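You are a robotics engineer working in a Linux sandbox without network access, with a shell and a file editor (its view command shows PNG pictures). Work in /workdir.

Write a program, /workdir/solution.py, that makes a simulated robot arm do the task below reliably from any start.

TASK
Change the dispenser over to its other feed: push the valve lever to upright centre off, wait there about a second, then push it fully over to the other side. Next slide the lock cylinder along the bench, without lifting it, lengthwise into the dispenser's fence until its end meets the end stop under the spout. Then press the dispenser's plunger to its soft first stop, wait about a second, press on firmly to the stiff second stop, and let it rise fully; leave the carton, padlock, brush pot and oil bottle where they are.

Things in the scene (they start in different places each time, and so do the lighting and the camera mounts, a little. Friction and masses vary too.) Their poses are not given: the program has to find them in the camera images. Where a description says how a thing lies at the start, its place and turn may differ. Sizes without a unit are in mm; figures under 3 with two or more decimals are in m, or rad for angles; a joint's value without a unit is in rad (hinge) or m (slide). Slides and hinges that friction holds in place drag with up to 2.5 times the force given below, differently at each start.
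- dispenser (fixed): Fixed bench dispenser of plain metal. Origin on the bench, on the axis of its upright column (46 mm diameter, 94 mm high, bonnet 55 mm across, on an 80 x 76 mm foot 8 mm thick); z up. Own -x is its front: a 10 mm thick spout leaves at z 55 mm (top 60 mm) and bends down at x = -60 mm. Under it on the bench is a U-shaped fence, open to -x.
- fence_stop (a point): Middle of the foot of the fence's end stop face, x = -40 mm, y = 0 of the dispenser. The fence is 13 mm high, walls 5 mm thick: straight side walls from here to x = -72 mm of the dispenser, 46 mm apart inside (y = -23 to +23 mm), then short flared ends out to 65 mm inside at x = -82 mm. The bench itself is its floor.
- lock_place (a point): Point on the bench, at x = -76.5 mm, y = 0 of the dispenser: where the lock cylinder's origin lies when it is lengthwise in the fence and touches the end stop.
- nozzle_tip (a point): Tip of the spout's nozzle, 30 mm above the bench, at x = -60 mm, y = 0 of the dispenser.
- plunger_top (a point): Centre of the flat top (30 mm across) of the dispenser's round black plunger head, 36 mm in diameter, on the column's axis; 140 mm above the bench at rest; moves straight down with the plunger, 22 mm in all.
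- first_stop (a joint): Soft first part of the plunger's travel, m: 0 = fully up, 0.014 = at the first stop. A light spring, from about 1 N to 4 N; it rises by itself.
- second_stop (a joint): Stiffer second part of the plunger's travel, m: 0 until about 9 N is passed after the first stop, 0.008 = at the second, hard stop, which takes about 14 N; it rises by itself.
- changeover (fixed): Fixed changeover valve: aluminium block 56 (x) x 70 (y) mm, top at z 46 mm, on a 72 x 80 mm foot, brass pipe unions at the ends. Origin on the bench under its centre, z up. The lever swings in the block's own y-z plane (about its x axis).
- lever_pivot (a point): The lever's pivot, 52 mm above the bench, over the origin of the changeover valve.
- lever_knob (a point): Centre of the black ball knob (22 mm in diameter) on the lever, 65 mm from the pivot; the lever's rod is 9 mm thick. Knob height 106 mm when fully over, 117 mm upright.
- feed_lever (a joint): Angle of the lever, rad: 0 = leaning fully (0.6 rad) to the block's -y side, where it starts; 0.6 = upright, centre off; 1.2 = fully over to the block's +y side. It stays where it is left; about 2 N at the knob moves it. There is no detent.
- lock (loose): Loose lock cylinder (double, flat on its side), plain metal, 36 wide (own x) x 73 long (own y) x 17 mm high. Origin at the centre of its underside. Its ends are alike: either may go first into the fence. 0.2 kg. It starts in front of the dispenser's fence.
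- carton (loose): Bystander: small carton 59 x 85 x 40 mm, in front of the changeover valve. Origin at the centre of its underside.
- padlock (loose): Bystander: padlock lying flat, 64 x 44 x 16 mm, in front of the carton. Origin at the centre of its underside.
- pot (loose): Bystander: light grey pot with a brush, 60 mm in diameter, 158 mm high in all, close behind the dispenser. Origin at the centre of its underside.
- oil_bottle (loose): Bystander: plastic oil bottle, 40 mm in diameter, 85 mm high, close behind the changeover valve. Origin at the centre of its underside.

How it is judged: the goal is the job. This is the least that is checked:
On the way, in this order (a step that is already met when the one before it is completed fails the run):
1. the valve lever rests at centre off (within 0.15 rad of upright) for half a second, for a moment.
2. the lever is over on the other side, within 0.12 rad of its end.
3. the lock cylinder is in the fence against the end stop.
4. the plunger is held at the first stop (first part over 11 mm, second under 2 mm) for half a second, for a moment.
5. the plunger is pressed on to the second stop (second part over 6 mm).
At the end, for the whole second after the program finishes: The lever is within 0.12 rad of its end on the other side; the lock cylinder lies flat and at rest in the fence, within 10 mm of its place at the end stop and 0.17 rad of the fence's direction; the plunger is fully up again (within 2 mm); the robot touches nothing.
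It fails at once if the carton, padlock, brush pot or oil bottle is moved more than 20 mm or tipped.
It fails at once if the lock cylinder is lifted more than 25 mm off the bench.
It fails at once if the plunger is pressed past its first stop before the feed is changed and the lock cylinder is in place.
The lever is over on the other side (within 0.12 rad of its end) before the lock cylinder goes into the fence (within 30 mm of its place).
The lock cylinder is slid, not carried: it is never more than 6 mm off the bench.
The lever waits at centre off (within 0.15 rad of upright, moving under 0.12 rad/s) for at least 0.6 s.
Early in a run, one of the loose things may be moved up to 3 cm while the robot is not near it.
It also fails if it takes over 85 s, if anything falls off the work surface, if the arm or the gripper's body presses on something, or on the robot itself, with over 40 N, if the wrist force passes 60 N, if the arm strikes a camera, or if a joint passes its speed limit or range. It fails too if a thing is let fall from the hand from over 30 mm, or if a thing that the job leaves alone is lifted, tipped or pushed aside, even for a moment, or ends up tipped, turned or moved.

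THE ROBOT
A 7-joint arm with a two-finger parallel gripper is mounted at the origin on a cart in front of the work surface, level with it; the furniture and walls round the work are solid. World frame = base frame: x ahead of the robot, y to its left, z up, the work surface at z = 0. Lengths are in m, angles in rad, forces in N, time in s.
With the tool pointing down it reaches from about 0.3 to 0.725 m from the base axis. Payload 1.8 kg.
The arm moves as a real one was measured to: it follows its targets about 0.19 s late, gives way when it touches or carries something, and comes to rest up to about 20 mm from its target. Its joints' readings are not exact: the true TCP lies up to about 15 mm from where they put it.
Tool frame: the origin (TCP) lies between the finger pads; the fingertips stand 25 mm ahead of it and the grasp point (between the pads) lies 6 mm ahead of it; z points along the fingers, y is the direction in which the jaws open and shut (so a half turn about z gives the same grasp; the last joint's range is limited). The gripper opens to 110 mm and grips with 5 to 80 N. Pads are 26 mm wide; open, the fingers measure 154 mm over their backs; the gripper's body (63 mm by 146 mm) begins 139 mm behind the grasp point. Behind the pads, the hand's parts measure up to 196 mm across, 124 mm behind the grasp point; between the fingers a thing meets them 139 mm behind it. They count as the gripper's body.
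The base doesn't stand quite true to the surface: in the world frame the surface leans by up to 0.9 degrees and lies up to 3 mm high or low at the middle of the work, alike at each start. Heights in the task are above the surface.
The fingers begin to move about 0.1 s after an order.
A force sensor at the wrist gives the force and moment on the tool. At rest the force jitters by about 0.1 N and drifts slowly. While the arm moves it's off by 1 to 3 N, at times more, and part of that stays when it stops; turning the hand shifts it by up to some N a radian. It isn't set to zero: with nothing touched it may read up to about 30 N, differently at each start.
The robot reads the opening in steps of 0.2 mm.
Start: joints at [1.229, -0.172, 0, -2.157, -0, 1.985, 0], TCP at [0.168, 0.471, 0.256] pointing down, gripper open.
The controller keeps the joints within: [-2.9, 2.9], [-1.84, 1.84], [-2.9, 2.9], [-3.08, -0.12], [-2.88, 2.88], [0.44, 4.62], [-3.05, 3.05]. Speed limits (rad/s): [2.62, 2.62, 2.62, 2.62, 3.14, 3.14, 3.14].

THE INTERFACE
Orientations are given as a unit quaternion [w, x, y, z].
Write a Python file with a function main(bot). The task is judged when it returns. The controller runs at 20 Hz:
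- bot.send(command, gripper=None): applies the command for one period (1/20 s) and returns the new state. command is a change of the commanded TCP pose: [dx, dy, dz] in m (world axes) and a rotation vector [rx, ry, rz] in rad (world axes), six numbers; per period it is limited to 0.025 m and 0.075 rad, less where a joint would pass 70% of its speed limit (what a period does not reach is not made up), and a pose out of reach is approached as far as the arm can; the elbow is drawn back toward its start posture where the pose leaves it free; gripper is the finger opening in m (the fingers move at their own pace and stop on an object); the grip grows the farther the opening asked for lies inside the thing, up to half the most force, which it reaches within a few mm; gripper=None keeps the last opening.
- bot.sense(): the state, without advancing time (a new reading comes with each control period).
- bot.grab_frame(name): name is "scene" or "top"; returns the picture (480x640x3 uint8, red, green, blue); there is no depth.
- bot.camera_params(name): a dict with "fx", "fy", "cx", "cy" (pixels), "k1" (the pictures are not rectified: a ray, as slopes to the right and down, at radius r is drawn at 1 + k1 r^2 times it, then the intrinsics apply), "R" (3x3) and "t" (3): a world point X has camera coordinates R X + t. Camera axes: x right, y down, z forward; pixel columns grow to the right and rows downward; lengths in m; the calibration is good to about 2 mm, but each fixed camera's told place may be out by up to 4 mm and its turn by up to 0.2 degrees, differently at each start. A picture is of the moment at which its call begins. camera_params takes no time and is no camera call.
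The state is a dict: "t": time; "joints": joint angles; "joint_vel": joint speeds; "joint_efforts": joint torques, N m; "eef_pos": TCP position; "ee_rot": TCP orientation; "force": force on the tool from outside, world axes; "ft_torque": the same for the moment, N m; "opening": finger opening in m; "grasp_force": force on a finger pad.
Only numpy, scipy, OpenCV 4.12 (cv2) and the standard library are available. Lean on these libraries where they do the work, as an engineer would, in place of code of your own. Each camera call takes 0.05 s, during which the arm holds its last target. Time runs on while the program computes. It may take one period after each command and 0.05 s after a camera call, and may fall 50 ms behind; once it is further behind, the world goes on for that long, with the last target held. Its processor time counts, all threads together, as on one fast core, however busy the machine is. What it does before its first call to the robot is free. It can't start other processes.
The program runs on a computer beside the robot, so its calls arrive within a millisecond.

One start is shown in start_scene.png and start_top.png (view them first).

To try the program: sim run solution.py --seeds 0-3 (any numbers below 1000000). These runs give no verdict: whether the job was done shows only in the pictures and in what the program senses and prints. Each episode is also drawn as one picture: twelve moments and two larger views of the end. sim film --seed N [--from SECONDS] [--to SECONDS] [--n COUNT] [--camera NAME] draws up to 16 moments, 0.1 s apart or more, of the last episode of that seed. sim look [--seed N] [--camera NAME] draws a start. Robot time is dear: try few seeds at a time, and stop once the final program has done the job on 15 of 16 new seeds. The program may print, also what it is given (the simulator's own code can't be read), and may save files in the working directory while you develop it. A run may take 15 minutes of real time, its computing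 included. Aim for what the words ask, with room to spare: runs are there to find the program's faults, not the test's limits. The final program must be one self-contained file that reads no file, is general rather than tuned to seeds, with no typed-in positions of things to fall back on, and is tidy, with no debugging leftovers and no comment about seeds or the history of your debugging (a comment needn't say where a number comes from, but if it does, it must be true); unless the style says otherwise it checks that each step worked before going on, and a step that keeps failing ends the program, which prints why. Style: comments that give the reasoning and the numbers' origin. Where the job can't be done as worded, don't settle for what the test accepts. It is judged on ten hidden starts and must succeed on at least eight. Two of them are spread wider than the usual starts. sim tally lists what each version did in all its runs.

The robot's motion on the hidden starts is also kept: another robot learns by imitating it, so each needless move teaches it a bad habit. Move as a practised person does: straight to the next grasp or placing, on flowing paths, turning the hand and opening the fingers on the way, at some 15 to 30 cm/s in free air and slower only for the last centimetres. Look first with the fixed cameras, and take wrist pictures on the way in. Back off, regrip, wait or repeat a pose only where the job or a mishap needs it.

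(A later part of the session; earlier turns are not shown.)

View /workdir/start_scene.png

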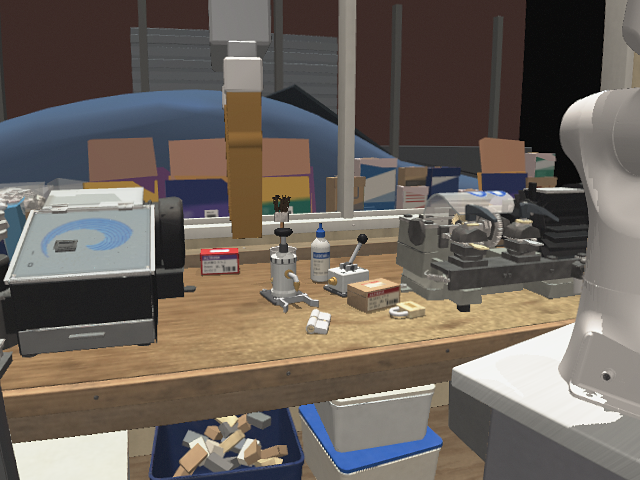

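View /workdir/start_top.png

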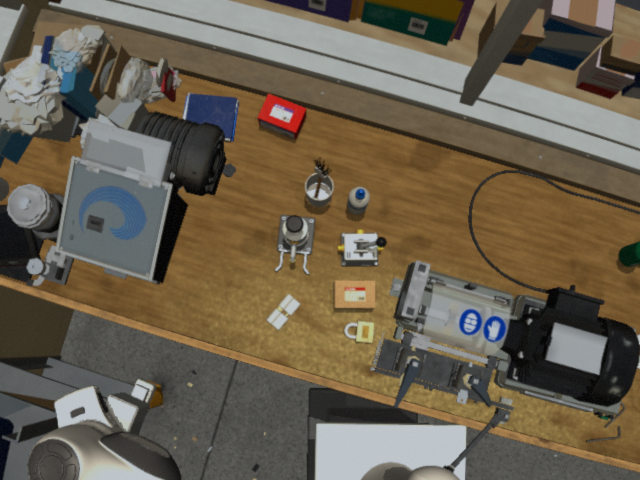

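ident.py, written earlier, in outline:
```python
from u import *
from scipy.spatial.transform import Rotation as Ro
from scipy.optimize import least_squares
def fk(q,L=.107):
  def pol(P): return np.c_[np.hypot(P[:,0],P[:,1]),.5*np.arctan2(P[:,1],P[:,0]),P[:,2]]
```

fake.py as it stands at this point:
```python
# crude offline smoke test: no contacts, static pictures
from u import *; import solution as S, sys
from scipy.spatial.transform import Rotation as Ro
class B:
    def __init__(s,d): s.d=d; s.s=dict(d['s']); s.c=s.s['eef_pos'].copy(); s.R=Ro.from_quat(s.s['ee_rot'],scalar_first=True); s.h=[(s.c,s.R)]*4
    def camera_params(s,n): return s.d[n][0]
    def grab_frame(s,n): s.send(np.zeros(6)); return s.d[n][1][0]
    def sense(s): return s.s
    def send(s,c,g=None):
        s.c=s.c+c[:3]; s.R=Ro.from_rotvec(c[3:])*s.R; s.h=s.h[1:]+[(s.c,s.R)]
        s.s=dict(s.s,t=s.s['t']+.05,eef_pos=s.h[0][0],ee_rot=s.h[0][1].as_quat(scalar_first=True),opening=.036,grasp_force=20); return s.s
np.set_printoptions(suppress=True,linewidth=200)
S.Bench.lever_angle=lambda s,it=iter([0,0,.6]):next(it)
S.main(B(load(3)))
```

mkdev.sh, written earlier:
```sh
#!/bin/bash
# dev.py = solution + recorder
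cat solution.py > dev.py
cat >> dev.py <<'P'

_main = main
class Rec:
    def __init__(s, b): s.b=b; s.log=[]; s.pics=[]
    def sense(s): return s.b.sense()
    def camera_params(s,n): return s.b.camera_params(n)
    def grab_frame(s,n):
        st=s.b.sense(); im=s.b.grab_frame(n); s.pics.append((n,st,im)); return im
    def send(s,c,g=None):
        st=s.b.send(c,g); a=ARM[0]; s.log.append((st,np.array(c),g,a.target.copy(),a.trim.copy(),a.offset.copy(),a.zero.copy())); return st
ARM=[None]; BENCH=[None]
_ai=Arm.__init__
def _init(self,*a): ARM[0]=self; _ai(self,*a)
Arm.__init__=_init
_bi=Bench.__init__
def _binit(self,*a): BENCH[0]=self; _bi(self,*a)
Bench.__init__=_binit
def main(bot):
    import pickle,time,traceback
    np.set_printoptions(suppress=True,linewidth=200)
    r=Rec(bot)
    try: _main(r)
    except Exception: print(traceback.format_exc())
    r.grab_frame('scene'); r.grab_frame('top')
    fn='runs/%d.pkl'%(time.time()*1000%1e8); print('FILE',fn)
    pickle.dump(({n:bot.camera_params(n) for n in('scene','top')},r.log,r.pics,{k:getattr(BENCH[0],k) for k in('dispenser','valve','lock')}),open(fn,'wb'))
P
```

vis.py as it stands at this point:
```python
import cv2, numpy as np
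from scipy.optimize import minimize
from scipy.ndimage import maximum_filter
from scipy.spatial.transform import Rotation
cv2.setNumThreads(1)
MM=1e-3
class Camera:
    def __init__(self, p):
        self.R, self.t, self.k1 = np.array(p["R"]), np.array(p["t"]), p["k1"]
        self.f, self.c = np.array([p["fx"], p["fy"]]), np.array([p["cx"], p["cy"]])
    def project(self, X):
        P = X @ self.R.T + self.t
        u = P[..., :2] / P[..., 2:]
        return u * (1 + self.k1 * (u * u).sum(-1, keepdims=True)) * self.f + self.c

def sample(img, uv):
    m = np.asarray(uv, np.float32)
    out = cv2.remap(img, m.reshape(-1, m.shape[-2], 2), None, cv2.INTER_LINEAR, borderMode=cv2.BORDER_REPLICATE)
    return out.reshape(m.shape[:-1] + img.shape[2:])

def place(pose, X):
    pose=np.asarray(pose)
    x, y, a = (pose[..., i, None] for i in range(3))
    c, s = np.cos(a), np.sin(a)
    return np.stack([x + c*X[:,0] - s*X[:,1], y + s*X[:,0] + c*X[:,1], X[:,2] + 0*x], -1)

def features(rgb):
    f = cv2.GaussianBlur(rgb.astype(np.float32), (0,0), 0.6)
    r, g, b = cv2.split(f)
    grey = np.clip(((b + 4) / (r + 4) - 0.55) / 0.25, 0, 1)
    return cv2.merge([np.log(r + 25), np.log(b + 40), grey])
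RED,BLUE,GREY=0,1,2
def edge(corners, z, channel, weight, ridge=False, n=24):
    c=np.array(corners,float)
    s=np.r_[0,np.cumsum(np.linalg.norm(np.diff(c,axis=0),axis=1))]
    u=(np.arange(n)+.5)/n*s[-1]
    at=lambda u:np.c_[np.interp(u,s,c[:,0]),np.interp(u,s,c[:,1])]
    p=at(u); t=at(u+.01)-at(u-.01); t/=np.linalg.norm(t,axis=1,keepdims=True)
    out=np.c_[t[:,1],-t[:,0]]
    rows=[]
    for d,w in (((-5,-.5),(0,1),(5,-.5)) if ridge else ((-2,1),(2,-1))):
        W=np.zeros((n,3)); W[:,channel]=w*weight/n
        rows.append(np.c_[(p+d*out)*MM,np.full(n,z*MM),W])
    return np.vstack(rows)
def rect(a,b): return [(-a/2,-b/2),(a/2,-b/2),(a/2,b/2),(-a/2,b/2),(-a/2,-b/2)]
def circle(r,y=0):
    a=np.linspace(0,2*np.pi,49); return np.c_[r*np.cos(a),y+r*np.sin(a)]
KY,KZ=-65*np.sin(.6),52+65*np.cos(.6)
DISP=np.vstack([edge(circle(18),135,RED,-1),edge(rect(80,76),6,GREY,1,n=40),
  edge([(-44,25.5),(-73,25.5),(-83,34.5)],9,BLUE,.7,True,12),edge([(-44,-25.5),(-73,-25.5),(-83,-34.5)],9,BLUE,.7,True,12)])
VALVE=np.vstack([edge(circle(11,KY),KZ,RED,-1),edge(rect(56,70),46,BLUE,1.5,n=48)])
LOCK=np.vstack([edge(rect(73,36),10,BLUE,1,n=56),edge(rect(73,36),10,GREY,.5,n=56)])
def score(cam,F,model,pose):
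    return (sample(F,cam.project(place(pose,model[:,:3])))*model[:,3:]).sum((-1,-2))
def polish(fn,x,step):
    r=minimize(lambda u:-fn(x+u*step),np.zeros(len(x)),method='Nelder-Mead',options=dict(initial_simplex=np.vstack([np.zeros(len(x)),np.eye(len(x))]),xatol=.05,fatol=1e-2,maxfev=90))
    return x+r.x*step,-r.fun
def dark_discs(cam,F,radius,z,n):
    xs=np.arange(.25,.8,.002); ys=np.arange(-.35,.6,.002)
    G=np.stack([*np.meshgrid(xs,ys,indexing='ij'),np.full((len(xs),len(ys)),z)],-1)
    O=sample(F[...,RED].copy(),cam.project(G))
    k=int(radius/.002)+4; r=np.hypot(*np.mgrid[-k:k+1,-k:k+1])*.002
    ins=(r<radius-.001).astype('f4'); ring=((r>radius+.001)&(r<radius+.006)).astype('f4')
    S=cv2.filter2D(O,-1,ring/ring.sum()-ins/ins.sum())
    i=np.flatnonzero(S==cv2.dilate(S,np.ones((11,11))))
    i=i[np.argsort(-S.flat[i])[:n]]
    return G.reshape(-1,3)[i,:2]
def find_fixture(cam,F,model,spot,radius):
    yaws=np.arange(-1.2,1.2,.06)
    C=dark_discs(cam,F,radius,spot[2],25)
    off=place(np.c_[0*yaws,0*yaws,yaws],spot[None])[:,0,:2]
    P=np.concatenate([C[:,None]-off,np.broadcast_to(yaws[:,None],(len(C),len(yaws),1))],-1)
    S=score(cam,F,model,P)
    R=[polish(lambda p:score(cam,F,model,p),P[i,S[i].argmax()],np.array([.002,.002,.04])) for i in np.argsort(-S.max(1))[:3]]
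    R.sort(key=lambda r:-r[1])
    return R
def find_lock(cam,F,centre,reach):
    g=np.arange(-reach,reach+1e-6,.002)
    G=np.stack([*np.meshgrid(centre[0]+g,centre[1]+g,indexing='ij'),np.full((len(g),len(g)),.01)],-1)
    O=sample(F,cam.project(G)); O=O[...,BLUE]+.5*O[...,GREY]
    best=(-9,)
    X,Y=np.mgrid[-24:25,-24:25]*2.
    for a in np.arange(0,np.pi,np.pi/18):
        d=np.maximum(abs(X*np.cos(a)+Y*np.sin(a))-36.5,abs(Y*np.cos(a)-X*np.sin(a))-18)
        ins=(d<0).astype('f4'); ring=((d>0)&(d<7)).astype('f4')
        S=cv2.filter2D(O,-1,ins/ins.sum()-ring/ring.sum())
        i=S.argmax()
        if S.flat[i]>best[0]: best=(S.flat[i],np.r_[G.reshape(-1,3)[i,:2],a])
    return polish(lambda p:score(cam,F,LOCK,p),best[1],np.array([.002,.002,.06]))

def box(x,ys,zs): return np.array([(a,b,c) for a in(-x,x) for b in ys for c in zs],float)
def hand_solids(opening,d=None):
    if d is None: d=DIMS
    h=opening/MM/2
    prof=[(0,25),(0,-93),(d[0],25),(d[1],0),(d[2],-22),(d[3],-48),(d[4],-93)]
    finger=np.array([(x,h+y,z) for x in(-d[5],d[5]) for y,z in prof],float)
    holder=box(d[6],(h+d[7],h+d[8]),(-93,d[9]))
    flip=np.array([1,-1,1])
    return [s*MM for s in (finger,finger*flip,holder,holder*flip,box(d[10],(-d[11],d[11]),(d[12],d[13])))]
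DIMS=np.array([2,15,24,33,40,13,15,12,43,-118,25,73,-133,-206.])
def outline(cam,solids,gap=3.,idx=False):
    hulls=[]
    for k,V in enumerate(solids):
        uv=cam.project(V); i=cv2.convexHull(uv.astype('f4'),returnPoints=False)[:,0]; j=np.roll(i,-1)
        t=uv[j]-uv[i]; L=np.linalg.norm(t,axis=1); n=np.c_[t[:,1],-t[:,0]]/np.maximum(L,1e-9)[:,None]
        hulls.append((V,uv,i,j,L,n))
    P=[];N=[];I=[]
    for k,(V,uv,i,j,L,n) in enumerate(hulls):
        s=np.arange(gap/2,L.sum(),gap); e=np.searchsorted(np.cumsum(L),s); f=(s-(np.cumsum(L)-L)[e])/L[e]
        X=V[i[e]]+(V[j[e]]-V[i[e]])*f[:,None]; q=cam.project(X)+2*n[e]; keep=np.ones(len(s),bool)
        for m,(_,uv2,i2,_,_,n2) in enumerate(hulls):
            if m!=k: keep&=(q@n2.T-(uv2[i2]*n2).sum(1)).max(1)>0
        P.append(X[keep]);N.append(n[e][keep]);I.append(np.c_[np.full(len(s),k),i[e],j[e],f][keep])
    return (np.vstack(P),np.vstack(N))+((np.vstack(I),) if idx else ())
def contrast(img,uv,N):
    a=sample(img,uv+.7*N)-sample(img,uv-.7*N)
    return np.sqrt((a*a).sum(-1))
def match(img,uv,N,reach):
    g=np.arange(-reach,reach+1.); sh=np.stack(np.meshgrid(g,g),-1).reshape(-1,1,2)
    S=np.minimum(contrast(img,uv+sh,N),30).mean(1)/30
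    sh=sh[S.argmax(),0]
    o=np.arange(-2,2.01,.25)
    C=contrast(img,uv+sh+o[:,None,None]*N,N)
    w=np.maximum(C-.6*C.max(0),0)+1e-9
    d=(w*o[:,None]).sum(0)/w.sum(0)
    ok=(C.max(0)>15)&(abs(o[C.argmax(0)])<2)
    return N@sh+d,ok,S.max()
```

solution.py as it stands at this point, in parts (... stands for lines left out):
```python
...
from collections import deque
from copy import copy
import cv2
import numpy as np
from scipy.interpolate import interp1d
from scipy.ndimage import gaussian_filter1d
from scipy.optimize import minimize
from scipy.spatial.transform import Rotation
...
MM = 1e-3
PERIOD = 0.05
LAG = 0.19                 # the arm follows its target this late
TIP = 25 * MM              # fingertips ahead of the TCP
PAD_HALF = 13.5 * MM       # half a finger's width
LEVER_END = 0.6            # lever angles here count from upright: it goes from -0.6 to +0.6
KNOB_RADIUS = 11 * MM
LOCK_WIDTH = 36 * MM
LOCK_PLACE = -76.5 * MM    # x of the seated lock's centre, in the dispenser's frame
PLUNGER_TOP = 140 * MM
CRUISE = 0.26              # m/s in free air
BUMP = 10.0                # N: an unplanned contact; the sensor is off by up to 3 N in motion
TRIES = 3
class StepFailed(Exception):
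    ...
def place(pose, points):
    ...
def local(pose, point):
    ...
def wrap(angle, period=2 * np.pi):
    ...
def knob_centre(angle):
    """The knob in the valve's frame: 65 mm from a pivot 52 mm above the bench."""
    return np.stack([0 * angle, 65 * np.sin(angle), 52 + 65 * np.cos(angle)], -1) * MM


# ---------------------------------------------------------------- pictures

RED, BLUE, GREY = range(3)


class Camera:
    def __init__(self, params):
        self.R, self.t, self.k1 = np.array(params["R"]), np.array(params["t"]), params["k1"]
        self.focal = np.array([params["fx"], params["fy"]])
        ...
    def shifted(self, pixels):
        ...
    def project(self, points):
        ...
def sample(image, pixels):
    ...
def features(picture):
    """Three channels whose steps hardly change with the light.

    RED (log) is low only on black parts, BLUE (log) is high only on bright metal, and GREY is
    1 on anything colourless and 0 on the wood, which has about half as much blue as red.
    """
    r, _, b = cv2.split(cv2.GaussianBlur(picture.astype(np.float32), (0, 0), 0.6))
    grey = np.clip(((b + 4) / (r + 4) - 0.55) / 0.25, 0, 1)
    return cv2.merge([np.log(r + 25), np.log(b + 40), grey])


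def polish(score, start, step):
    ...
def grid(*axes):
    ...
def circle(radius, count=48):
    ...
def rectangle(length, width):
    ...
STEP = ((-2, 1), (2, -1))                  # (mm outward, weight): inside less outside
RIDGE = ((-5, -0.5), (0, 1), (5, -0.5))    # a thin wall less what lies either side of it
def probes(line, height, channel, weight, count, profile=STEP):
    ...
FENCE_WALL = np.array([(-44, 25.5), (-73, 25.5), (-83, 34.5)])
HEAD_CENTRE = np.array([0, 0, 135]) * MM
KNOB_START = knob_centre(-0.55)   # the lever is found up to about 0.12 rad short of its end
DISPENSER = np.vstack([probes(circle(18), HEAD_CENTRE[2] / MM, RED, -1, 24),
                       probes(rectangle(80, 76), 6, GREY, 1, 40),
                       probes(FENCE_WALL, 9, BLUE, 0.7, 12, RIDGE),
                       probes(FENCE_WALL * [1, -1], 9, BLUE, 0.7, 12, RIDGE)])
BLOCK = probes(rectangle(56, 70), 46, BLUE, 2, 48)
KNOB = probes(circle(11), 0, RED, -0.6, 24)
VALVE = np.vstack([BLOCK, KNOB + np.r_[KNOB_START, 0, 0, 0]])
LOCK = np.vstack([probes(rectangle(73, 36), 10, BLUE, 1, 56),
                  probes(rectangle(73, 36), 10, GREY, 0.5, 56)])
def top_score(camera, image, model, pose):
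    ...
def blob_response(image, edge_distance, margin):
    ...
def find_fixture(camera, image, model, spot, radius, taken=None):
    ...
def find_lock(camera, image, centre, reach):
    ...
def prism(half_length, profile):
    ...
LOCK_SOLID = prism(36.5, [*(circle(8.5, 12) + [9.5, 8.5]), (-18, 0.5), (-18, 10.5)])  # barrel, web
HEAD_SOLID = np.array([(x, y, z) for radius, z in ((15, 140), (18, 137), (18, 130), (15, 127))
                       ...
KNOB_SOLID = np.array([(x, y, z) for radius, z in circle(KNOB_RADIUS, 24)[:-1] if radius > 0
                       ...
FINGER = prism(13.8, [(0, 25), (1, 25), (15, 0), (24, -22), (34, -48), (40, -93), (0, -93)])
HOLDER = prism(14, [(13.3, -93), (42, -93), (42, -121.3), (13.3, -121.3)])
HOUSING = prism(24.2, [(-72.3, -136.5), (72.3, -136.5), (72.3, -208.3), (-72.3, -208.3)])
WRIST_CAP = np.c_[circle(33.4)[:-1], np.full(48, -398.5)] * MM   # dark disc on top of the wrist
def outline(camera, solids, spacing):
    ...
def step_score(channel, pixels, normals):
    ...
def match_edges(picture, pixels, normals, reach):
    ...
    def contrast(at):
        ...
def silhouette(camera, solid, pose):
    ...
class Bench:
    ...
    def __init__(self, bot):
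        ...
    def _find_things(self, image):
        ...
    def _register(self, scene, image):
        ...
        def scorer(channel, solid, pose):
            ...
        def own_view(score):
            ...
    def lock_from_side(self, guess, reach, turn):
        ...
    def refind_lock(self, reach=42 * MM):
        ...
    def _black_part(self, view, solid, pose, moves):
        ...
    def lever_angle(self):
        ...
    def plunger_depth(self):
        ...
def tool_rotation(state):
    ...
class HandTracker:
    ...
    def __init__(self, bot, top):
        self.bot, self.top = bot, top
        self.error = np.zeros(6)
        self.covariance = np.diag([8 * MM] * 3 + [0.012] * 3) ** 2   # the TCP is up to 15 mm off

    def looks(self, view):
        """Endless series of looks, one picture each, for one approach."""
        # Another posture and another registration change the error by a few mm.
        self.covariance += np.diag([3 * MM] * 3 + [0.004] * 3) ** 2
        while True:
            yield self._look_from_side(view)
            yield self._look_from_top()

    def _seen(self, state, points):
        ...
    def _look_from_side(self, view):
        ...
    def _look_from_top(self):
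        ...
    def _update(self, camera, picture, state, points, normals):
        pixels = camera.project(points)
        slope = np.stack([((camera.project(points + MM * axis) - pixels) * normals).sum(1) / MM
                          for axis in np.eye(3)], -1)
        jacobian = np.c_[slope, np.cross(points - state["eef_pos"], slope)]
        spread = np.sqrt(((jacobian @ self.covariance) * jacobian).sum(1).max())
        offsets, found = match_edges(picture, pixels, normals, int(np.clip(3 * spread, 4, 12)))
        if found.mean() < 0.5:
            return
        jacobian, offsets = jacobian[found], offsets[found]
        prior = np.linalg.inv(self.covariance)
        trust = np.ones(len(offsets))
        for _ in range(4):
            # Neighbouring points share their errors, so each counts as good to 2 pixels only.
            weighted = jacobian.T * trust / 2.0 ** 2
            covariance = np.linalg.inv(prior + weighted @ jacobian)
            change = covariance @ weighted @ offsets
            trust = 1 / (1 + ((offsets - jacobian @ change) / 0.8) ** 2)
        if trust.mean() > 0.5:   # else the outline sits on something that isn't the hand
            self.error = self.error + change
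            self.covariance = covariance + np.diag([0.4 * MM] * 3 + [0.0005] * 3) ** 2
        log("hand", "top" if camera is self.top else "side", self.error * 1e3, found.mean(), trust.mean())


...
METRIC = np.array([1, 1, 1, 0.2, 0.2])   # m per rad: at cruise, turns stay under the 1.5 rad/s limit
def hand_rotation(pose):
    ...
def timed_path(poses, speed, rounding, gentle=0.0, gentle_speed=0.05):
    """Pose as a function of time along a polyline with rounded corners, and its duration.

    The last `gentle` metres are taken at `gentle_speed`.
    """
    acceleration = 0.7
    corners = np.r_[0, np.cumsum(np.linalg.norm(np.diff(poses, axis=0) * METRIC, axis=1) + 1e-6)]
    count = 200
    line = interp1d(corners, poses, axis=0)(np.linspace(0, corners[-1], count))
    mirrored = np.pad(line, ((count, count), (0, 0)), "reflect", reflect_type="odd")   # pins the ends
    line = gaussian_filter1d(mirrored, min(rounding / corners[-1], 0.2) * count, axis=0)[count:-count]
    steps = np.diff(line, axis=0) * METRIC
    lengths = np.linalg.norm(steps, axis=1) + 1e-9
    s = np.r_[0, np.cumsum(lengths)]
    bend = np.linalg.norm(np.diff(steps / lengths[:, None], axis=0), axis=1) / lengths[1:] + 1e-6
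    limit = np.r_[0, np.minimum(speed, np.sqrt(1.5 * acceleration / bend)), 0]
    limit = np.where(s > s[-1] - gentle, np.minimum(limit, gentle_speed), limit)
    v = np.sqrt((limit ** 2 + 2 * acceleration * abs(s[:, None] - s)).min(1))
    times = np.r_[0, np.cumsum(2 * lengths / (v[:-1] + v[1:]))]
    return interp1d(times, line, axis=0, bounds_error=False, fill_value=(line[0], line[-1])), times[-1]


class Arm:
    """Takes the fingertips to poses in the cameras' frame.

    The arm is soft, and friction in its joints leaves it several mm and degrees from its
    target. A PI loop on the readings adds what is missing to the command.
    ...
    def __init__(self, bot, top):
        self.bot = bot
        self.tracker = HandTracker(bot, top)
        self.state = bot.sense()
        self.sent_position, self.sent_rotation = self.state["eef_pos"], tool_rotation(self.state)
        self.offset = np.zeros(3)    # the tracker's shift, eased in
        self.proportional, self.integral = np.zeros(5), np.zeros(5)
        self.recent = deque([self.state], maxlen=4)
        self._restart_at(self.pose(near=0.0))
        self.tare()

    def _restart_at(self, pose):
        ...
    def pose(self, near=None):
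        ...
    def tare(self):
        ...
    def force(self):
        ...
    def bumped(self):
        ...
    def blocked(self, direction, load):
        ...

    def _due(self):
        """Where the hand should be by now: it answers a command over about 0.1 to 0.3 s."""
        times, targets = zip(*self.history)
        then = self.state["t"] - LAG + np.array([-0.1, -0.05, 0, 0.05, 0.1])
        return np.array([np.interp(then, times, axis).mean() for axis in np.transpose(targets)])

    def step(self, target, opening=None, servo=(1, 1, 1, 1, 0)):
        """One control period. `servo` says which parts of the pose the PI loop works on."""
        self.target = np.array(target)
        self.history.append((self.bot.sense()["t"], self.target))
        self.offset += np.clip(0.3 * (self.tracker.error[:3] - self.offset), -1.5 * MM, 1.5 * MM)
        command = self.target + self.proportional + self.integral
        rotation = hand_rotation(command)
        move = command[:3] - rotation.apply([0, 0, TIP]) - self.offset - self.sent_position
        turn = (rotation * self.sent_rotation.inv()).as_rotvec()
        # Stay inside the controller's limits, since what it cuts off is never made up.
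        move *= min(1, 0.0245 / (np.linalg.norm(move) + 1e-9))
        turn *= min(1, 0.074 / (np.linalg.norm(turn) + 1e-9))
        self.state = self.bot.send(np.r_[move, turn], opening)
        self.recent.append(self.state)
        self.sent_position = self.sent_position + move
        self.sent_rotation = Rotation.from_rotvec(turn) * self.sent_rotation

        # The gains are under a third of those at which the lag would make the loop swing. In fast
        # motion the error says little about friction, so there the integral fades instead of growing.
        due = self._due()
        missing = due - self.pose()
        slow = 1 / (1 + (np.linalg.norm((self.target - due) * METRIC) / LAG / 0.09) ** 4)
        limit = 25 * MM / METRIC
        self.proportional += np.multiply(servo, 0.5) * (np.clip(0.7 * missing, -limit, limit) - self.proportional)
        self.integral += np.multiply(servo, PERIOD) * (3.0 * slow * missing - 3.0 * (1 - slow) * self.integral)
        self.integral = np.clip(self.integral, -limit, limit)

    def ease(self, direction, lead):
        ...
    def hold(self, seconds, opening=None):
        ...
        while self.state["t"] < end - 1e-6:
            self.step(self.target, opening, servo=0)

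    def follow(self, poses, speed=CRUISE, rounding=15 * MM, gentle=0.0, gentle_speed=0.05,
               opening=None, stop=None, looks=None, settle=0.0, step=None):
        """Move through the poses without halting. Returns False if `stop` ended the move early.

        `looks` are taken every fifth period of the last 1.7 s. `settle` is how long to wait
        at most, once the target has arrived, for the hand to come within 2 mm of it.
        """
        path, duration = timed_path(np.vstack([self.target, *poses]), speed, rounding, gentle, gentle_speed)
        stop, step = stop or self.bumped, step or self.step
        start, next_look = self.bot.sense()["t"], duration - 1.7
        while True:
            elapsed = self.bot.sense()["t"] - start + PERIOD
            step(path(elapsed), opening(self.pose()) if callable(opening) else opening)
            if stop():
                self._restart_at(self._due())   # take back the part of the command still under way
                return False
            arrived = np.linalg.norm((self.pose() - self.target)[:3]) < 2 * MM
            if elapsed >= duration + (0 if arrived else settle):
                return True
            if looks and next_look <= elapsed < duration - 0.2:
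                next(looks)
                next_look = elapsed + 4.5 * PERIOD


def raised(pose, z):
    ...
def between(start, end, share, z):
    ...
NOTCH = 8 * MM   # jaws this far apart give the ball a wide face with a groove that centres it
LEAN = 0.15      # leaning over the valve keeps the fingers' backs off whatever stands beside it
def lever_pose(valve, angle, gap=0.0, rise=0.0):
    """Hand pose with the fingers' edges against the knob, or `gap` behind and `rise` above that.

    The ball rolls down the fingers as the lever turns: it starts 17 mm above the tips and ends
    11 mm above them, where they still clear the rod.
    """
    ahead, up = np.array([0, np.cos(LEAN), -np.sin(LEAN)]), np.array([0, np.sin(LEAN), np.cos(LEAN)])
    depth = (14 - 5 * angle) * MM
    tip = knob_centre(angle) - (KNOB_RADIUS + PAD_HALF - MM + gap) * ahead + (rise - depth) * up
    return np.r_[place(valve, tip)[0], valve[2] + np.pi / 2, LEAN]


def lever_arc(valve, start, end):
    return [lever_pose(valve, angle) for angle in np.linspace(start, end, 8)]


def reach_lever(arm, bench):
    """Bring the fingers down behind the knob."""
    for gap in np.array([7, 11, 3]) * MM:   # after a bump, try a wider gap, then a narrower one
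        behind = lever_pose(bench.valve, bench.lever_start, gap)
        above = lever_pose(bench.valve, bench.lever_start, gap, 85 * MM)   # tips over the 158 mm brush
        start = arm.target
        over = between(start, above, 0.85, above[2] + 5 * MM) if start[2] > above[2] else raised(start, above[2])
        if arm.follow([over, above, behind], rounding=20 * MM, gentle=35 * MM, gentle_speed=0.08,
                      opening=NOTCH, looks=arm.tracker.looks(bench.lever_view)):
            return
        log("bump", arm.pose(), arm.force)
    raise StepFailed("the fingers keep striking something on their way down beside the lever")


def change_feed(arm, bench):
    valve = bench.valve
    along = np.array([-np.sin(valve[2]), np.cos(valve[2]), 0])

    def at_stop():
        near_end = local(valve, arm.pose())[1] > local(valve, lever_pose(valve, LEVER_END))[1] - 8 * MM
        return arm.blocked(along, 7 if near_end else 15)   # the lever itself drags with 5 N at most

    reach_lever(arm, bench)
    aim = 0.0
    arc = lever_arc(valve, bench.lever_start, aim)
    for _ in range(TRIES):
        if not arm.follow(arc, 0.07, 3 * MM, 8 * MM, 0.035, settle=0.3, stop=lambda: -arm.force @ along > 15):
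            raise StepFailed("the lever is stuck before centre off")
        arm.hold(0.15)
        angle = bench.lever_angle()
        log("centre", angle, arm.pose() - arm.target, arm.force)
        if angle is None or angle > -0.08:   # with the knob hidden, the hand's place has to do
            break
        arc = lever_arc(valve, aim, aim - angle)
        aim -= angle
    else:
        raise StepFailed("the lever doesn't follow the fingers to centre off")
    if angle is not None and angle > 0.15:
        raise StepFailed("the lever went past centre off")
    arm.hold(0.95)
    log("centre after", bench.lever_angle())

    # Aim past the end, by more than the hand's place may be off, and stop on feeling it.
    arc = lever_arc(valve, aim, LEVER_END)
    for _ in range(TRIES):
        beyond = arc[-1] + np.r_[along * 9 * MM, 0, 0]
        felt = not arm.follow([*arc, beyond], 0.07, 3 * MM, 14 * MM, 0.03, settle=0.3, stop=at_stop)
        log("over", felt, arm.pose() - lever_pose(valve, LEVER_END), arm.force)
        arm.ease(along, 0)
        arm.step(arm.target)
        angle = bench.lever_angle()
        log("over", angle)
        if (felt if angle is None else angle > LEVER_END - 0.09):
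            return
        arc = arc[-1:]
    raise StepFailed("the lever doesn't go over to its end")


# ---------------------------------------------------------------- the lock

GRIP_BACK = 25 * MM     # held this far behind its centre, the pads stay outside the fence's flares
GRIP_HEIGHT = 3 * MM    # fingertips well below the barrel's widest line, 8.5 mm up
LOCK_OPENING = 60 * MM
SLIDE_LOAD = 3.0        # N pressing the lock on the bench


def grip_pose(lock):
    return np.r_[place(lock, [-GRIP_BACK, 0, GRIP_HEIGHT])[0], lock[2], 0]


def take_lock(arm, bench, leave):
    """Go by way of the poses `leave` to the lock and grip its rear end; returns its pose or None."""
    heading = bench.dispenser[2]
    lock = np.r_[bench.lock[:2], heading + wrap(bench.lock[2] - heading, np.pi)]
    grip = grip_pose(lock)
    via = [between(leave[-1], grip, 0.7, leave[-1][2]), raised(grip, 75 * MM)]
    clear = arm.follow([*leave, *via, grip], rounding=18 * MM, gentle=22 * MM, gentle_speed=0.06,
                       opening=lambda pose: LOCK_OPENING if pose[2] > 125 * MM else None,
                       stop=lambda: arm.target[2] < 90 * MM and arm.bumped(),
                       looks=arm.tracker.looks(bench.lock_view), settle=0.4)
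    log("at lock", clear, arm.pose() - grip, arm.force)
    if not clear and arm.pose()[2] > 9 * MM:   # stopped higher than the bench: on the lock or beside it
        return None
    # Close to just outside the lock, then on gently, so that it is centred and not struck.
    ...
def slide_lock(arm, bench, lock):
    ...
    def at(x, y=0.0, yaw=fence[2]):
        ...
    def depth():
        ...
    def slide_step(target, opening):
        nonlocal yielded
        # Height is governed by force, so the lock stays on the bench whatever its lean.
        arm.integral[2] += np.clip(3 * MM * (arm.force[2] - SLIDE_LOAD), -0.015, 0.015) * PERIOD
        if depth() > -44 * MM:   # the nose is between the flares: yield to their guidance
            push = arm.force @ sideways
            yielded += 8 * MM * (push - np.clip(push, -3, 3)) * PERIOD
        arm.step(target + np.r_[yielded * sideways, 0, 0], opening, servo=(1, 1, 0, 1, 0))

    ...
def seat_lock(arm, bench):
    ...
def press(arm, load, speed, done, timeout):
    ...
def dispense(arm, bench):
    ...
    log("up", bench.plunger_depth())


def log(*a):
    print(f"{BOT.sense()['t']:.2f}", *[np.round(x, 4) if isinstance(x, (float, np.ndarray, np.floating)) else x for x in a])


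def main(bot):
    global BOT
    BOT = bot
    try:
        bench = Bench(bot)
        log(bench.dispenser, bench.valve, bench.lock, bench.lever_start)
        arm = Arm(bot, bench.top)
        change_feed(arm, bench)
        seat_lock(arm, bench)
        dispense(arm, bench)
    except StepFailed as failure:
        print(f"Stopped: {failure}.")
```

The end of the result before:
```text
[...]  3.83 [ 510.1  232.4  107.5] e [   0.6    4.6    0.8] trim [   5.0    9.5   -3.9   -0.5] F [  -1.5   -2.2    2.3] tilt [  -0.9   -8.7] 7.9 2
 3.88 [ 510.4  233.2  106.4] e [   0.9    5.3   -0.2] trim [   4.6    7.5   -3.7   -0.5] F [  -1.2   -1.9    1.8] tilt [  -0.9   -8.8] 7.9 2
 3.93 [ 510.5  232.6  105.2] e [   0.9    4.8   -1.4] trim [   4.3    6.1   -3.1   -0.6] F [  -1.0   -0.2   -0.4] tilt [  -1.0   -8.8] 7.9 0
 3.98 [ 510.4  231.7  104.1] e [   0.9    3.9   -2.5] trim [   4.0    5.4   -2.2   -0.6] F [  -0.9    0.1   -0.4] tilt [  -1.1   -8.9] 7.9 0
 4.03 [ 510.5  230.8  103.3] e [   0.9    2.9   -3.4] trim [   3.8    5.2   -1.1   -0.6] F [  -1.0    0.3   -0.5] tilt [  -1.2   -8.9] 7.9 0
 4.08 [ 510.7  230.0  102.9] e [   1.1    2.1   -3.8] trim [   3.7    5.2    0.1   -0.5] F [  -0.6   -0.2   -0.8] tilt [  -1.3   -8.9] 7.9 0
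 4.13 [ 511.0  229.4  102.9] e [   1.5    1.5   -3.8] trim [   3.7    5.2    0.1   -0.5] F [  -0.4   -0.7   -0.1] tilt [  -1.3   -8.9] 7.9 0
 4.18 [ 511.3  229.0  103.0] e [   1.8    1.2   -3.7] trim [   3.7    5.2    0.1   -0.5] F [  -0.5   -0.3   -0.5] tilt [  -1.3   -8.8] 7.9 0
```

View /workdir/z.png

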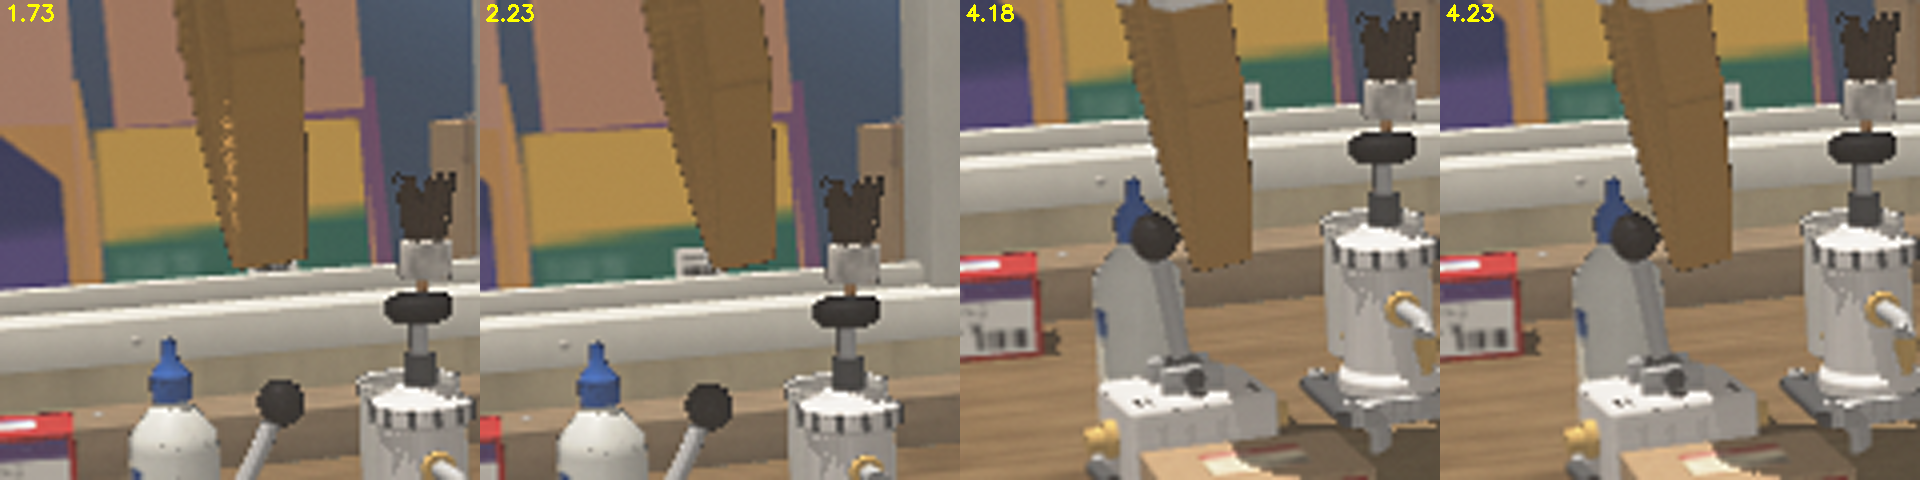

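```bash
cd /workdir; cat > lat.py <<'E'
from u import *; import sys, solution as S
from ident import fk
np.set_printoptions(precision=1,suppress=True,linewidth=200)
S.log=lambda *a:None
class B:
    def camera_params(s,n): return cams[n]
    def grab_frame(s,n): return s.im if s.im is not None else [p for p in pics if p[0]==n][0][2]
    def sense(s): return s.st
for fn in sys.argv[1:]:
    cams,log,pics,_=pickle.load(open(fn,'rb')); b=B(); b.im=None; be=S.Bench(b)
    print(fn,[v.centre-[cams['scene']['cx'],cams['scene']['cy']] for v in(be.lever_view,be.lock_view,be.plunger_view)])
    for n,st,im in pics[2:]:
        if st['t']>26: break
        b.im=im;b.st=st; T=S.HandTracker(b,be.top); cam=be.lever_view if n=='scene' else be.top
        for k in range(2): T._look_from_side(cam) if n=='scene' else T._look_from_top()
        L=.3233 if n=='scene' else .3233-.398
        v=fk(st['joints'],L)[2][:3]@st['joint_vel']; X=np.array([[0,0,L-.3233]]); p0=S.tool_rotation(st).apply(X)+st['eef_pos']
        sc=np.linalg.norm(cam.R@p0[0]+cam.t)/cam.focal[0]*1e3
        print('%.2f'%st['t'],n[0],'err mm',((cam.project(T._seen(st,X))-cam.project(p0))*sc)[0],'vel mm/s',((cam.project(p0+v*.01)-cam.project(p0))*100*sc)[0],T.error*1e3)
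E
python3 lat.py runs/20130101.pkl runs/19937540.pkl
```

```text
runs/20130101.pkl [array([2.9, 0.2]), array([2.9, 0.4]), array([2.9, 0.1])]
1.23 s err mm [4.6 2. ] vel mm/s [68.6 -1.7] [  0.2  -5.   -2.3  -7.    4.9 -17.2]
1.48 t err mm [-0.4 -3.5] vel mm/s [ 150.1 -187.9] [ 2.   0.2 -2.5 -2.2  3.8 -0.1]
1.73 s err mm [2.7 2.4] vel mm/s [31.1 10.4] [  1.5  -3.7  -2.7  -3.    9.5 -14.4]
1.98 t err mm [-0.7 -3.3] vel mm/s [ 133.6 -203.1] [ 2.   0.4 -1.3 -1.6  4.2 -0.3]
2.23 s err mm [-0.   3.4] vel mm/s [67.5 31.9] [  2.3  -1.1  -3.6   0.8   4.5 -15.5]
2.48 t err mm [ 0.2 -2.4] vel mm/s [-4.4 26.5] [ 1.7 -0.6 -5.8 -2.3  5.7 -0.5]
4.18 s err mm [0.1 5.2] vel mm/s [-0.8 -4.8] [ -1.    0.6  -5.    3.    5.4 -18.3]
4.23 s err mm [0.  5.2] vel mm/s [-3.3 -3.5] [ -0.4   0.4  -5.2   3.6   5.5 -18.3]
4.28 t err mm [-0.1 -3.2] vel mm/s [ 1.1 -2.9] [ 2.  -0.2 -2.5 -1.7  4.9 -0.5]
runs/19937540.pkl [array([-2.1, -2.2]), array([-3.4, -0.3]), array([-2.3, -1.4])]
3.28 s err mm [4.8 4.7] vel mm/s [110.7   4. ] [ -4.3  -3.   -4.3  -3.6  11.8 -20.3]
3.53 t err mm [ 1.6 -0.9] vel mm/s [ 193.5 -133.1] [ 0.5 -1.2  0.8  1.1  0.6 -0.1]
3.78 s err mm [3.1 4.8] vel mm/s [57.3 -4.5] [ -3.1  -1.7  -4.5  -2.9   8.7 -16.5]
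4.03 t err mm [ 1.5 -0.8] vel mm/s [ 188.7 -155.6] [ 0.2 -1.3 -2.4  1.   2.6 -0.3]
4.28 s err mm [1.8 5.8] vel mm/s [38.7 80.7] [ -0.6  -2.3  -5.8   1.9  10.  -16.5]
4.53 t err mm [ 1.8 -1. ] vel mm/s [-31.5   8.1] [ 0.3 -1.6 -1.7  1.4  2.7 -0.4]
6.23 s err mm [1.8 7.3] vel mm/s [0.3 0.1] [ -2.7  -0.6  -6.9   0.2   5.8 -12.7]
7.23 s err mm [1.8 7.2] vel mm/s [ 0.3 -0.1] [ -2.6  -0.7  -6.9   0.1   5.4 -13.1]
8.53 s err mm [3.  6.9] vel mm/s [-1.   0.5] [ -1.7  -2.9  -6.9  -1.2   5.4 -18.3]
8.58 t err mm [ 2.2 -0.3] vel mm/s [-4.7 -3.7] [ 0.  -2.3 -4.9  0.5  3.7 -0.4]
8.63 s err mm [2.9 6.8] vel mm/s [-0.8  0.1] [ -1.3  -3.1  -6.9  -1.4   5.2 -20.2]
9.58 s err mm [0.4 5.3] vel mm/s [-34.   -9.5] [-3.5  1.7 -4.8 -2.2  1.6 -3.5]
9.83 t err mm [1.8 0. ] vel mm/s [-52.6  92.4] [-0.3 -1.8 -5.7  0.1  3.9 -0.4]
10.08 s err mm [1.6 6. ] vel mm/s [-43.   39.4] [ -3.3   0.   -5.6   4.3   8.6 -17.3]
10.33 t err mm [ 2.2 -0.6] vel mm/s [-76.  159.7] [ 0.2 -1.8 -1.1  0.9  1.2 -0.1]
10.58 s err mm [3.8 7.7] vel mm/s [-34.7 252. ] [ -6.9  -0.3  -6.5  -3.4  10.9 -14.3]
10.83 t err mm [ 2.8 -0.5] vel mm/s [10.1  2.7] [ 0.3 -2.  -0.7  1.8  0.5 -0. ]
22.98 t err mm [ 2.3 -0. ] vel mm/s [ 14.4 -16.6] [-0.2 -1.3 -5.9 -1.2  2.7  0.2]
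23.62 s err mm [1.9 7.1] vel mm/s [44.4 -3.4] [-5.9  0.2 -6.4 -4.2  6.7 -7.3]
23.87 t err mm [ 2.  -0.4] vel mm/s [233.8 -56.7] [ 0.  -1.7 -2.7 -0.7  2.1 -0.1]
24.12 s err mm [1.6 6.7] vel mm/s [235.2  27.3] [-5.2  0.7 -6.1  0.   7.5 -6.3]
24.37 t err mm [ 1.9 -0.1] vel mm/s [125.   75.4] [-0.  -1.4 -4.4  0.5  2.1 -0. ]
24.62 s err mm [2.9 7.8] vel mm/s [ 61.5 258. ] [ -6.6   0.3  -6.6  -0.3   4.8 -11.6]
24.87 t err mm [ 2.6 -0.2] vel mm/s [ 4.3 13.7] [ 0.1 -1.9 -3.   1.5  1.1 -0. ]
```

```bash
cd /workdir; cat > ed.py <<'E'
s=open('solution.py').read()
def rep(a,b):
    global s
    assert s.count(a)==1,(s.count(a),a)
    s=s.replace(a,b)
def sect(a,b,new):
    global s
    i=s.index(a); j=s.index(b,i); s=s[:i]+new+s[j:]
def done(): open('solution.py','w').write(s)
E
cat > e1.py <<'E'
exec(open('ed.py').read())
s=s.replace("RED, BLUE, GREY","LIGHT, BLUE, GREY").replace("RED]","LIGHT]").replace("RED,","LIGHT,").replace("RED (log)","LIGHT (log)")
rep("r, _, b = cv2.split","r, g, b = cv2.split")
rep("np.log(r + 25)","np.log(np.maximum(r, b) + 25)"); s=s.replace("r, g, b = cv2.split","r, _, b = cv2.split")
rep('''        # Another posture and another registration change the error by a few mm.
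        self.covariance += np.diag([3 * MM] * 3 + [0.004] * 3) ** 2
        while True:
            yield self._look_from_side(view)
            yield self._look_from_top()
''','''        while True:
            yield self._look_from_side(view)
            yield self._look_from_top()
            yield self._look_from_side(view)
''')
rep('''        pixels = camera.project(points)
        slope''','''        # The error changes with the posture, by some 3 mm in 10 cm, so older pictures count for less.
        moved = np.linalg.norm(state["eef_pos"] - self.last_position) + 0.01
        self.last_position = state["eef_pos"]
        self.covariance += np.diag([0.03 * moved] * 6) ** 2
        pixels = camera.project(points)
        slope''')
rep("self.covariance = covariance + np.diag([0.4 * MM] * 3 + [0.0005] * 3) ** 2","self.covariance = covariance")
rep("        self.error = np.zeros(6)\n","        self.error = np.zeros(6)\n        self.last_position = bot.sense()[\"eef_pos\"]\n")
rep("target. A PI loop on the readings adds what is missing to the command.","target. An integrator on the readings adds what is missing to the command, as `trim`.")
rep("self.proportional, self.integral = np.zeros(5), np.zeros(5)","self.trim = np.zeros(5)")
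rep('''servo=(1, 1, 1, 1, 0)):
        """One control period. `servo` says which parts of the pose the PI loop works on."""''','''servo=True, free=(0, 0, 0)):
        """One control period. The integrator works if `servo` is set, but not along `free`."""''')
rep("command = self.target + self.proportional + self.integral","command = self.target + self.trim")
sect("        # The gains are under","    def hold",'''        if servo:
            # 2 per second is a quarter of the gain at which the lag would make the loop swing. In
            # fast motion the error says little about friction, so there the trim fades instead.
            due = self._due()
            slow = 1 / (1 + (np.linalg.norm((self.target - due) * METRIC) / LAG / 0.11) ** 4)
            change = PERIOD * (2.0 * slow * (due - self.pose()) - 3.0 * (1 - slow) * self.trim)
            change[:3] -= np.multiply(free, change[:3] @ free)
            change[4] = 0   # a degree or two of lean does no harm
            self.trim = np.clip(self.trim + change, -25 * MM / METRIC, 25 * MM / METRIC)

    def ease(self, direction, lead):
        """Stay where the hand is, and cut the command's lead in that direction back to `lead`."""
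        self.trim += self.target - self.pose()
        self.trim[:3] -= direction * max(0, self.trim[:3] @ direction - lead)
        self._restart_at(self.pose())

''')
s=s.replace("servo=0","servo=False").replace("arm.integral[2]","arm.trim[2]").replace("servo=(1, 1, 0, 1, 0)","free=(0, 0, 1)")
rep("every fifth period of the last 1.7 s","every fourth period of the last 1.5 s"); rep("duration - 1.7","duration - 1.5"); rep("4.5 * PERIOD","3.5 * PERIOD"); rep("< duration - 0.2:","< duration - 0.05:")
rep("(KNOB_RADIUS + PAD_HALF - MM + gap)","(KNOB_RADIUS + PAD_HALF + gap)")
sect("def lever_arc","def reach_lever","")
sect("def change_feed","# ---------------------------------------------------------------- the lock",'''def change_feed(arm, bench):
    """Push the lever to centre off, wait, and push it over to its end."""
    valve = bench.valve
    along = np.array([-np.sin(valve[2]), np.cos(valve[2]), 0])
    angles = np.linspace(-0.7, 0.7, 29)
    arc = np.array([lever_pose(valve, angle) for angle in angles])
    travel_at = interp1d(angles, arc[:, :3] @ along)
    arc_at = interp1d(travel_at.y, arc, axis=0, fill_value="extrapolate")

    def travel():
        return arm.pose()[:3] @ along

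    def advance(speed):
        """Move the command on along the swing, at the height of the knob just ahead of the hand."""
        target = arc_at(travel() + LAG * speed)
        ahead = (arm.target - target)[:3] @ along + speed * (arm.bot.sense()["t"] - arm.history[-1][0])
        arm.step(target + np.r_[along * ahead, 0, 0], free=along)

    reach_lever(arm, bench)

    # The soft arm trails its command by a centimetre under the lever's drag, and a push can't be
    # taken back. So the speed goes by the way the hand has left, and the scene camera keeps
    # measuring how far the knob runs ahead of where the hand should have put it.
    aheads = [0.0]
    deadline, next_look = arm.state["t"] + 6, 0
    while True:
        left = travel_at(0) - np.median(aheads[-3:]) - travel()
        if left < 2.5 * MM:   # the lag carries the hand the rest of the way
            break
        if arm.blocked(along, 15) or arm.state["t"] > deadline:
            raise StepFailed("the lever is stuck before centre off")
        advance(np.clip(2.0 * left - 0.005, 0.008, 0.07))
        if 4 * MM < left < 25 * MM and arm.state["t"] > next_look:
            hand, angle = travel(), bench.lever_angle()
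            next_look = arm.state["t"] + 2.5 * PERIOD
            log("push", angle, left, None if angle is None else travel_at(angle) - hand, arm.force)
            if angle is not None and abs(travel_at(angle) - hand) < 10 * MM:
                aheads.append(travel_at(angle) - hand)
    arm.hold(1.1)
    angle = bench.lever_angle()
    log("centre", angle, travel() - travel_at(0), arm.force)
    if angle is not None and abs(angle) > 0.15:   # with the knob hidden, the hand's place has to do
        raise StepFailed(f"the lever rests {angle:+.2f} rad from centre off")

    # Push on until the end is felt: the lever itself drags with 5 N at most.
    end = travel_at(LEVER_END) - np.median(aheads[-3:])
    for load in (7, 12):
        speed, deadline = 0, arm.state["t"] + 4
        while not arm.blocked(along, load if travel() > end - 6 * MM else 15):
            if travel() > end + 15 * MM or arm.state["t"] > deadline:
                raise StepFailed("the fingers slipped off the lever's knob")
            speed = min(speed + 0.02, np.clip(3.0 * (end - travel()), 0.03, 0.07))
            advance(speed)
        short = end - travel()
        log("over", short, arm.force)
        arm.ease(along, -3 * MM)
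        arm.step(arm.target)
        angle = bench.lever_angle()
        log("over", angle)
        if (short < 6 * MM if angle is None else angle > LEVER_END - 0.09):
            return
    raise StepFailed("the lever doesn't go over to its end")


''')
rep("def main(bot):","def main(bot):")
done()
E
python3 e1.py; sed -i 's/(a.proportional+a.integral).copy()/a.trim.copy()/' mkdev.sh; ./mkdev.sh; sed -i 's/^S.Bench.lever_angle=.*/S.Bench.lever_angle=lambda s:None/' fake.py; python3 fake.py | head -12; sim run dev.py --seeds 0-0
```

```text
0.10 [ 0.5843  0.2002 -0.0656] [ 0.4987  0.0566 -0.3379] [0.4246 0.212  0.0854] -0.6
3.75 push None 0.0234 None [0. 0. 0.]
3.90 push None 0.015 None [0. 0. 0.]
4.05 push None 0.0097 None [0. 0. 0.]
4.20 push None 0.0065 None [0. 0. 0.]
4.35 push None 0.0047 None [0. 0. 0.]
5.70 centre None -0.0011 [0. 0. 0.]
Stopped: the fingers slipped off the lever's knob.
seed 0: ran (23.16 s, 0.06 s of it while the program computed)
  peaks (forces smoothed over 0.04 s; joint_speed as a share of its limit): {'wrist_N': 20.7, 'joint_speed': 0.39}
  printed:
    0.16 [ 0.568   0.1084 -0.2504] [ 0.5134  0.2529 -0.1538] [0.4142 0.1106 5.1979] -0.52
    1.41 hand side [ -1.6666  -3.2277  -3.4162  -0.4212  10.9358 -15.0083] 0.8571 0.7058
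    1.61 hand top [ -1.4471  -1.3388  -3.0556  -5.949   10.9893 -15.5401] 1.0 0.699
    1.81 hand side [ -1.903   -1.7252  -3.6302  -5.1326  11.6457 -18.617 ] 0.88 0.7409
    2.01 hand side [ -1.8674  -0.6383  -3.8126  -3.5379  11.758  -19.4781] 0.9 0.7405
    2.21 hand top [ -2.0915  -0.6588  -4.0326  -3.4906  12.0085 -19.5463] 0.9583 0.6284
    2.41 hand side [ -2.1318   0.4214  -4.8355  -1.5822  12.724  -20.7383] 0.9159 0.7975
    2.61 hand side [ -2.408    0.7602  -5.0815  -0.6351  13.1889 -21.7263] 0.9528 0.727
    2.81 hand top [ -2.5469   0.6046  -5.1923  -0.0821  13.1778 -21.837 ] 1.0 0.6301
    3.56 black 36 0.5139
    3.56 push -0.34 0.0245 0.0002 [-2.9583 -4.7328  2.2941]
    3.71 black 49 0.5334
    3.71 push -0.21 0.0167 0.0005 [-2.9989 -4.1733  1.9539]
    3.86 black 58 0.5269
    3.86 push -0.12 0.0089 -0.0012 [-1.6058 -2.7781 -0.0397]
    5.11 black 73 0.4646
    5.11 centre 0.03 0.0026 [-2.5584 -2.964   1.2939]
    6.21 over -0.0022 [-3.4877 -6.8965  5.1107]
    6.31 black 131 0.4108
    6.31 over 0.61
    6.36 lock top [ 0.     -0.     -3.1474] 0.9999
    8.26 hand side [ -2.1014   1.2397  -4.4483   1.6635  12.4797 -22.2613] 0.9128 0.8175
    8.46 hand top [ -2.2656   1.4666  -4.4783   1.1183  12.9814 -22.1507] 1.0 0.695
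    8.66 hand side [ -2.5111   1.2028  -4.3526   1.2194  12.7904 -21.7624] 0.9231 0.7747
    8.86 hand side [ -2.6095   1.0403  -4.2766   1.5906  12.1283 -22.3131] 0.9586 0.7994
    9.06 hand top [ -1.8606   1.1367  -4.1553   1.4256  12.8455 -22.2931] 0.9792 0.8621
    9.26 hand side [ -3.1399  -0.0659  -4.6949   1.6511  13.4056 -21.4717] 0.9477 0.8005
    9.46 hand side [ -3.5814  -0.2839  -4.4509   2.3096  13.6251 -21.0401] 0.8953 0.7734
    9.66 hand top [ -3.1393   0.2137  -4.4278   1.0027  14.783  -21.1188] 0.9583 0.8393
    10.11 at lock True [-0.0023 -0.0005 -0.0022 -0.0036 -0.0072] [ 1.2546 -5.5798  0.3605]
    10.46 grip 0.0312 39.9242 [ 0.9484 -5.8606  0.8683]
    13.81 slide True 0.0016 [-0.0999  0.0017] 0.0035 [-6.9694  2.1646  4.5087] -0.0005
    14.36 hand side [ -3.0736   0.7768  -6.5704   1.8552  14.608  -21.3057] 0.8662 0.7924
    14.56 hand top [ -2.3543   0.3974  -6.6056   1.7332  15.3829 -21.3823] 0.9583 0.8776
    14.76 hand side [ -2.7562   1.1517  -6.1601   3.3434  15.8479 -20.9341] 0.9304 0.7884
    14.96 hand side [ -2.6527   1.8415  -5.4266   4.4387  15.4873 -20.7738] 0.9313 0.8492
    15.16 hand top [ -2.3512   1.8531  -5.2657   4.2851  15.7903 -20.8112] 1.0 0.8141
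    15.36 hand side [ -2.0044   2.555   -5.4174   5.6461  15.1701 -20.413 ] 0.9688 0.8311
    15.56 hand side [ -1.8485   3.0133  -6.0256   6.8397  15.0457 -20.1872] 0.8968 0.8047
    15.76 hand top [ -1.895    2.8061  -6.053    7.2754  15.1277 -20.2533] 0.9583 0.6894
    16.11 at plunger True [-0.0014 -0.0015 -0.0004 -0.0054 -0.0084] [ 2.1971 -3.5635  0.5958]
    16.16 (array([ 0.49349051,  0.13331502, -0.24416289]), np.float64(0.4097690779576536)) [[0.4938 0.1274 0.    ]]
    17.81 black 31 0.4416
    17.81 first [ 0.0012 -0.001  -0.0153 -0.0023 -0.0043] [-2.0432 -0.4737  6.1184] 0.0135
    18.86 black 31 0.4439
    18.86 first [ 0.0012 -0.001  -0.0153 -0.0027 -0.0038] [-1.7025 -0.6007  6.3382] 0.0135
    20.21 black 47 0.4361
    20.21 second [ 0.0013 -0.0009 -0.0244 -0.0026 -0.0109] [-5.1668 -1.0437 19.0005] 0.0215
    21.76 black 4 0.6763
    21.76 up 0.0
    FILE runs/20320919.pkl
seed 0 drawn, picture: /workdir/pics/film_20_0.png
1 run
```

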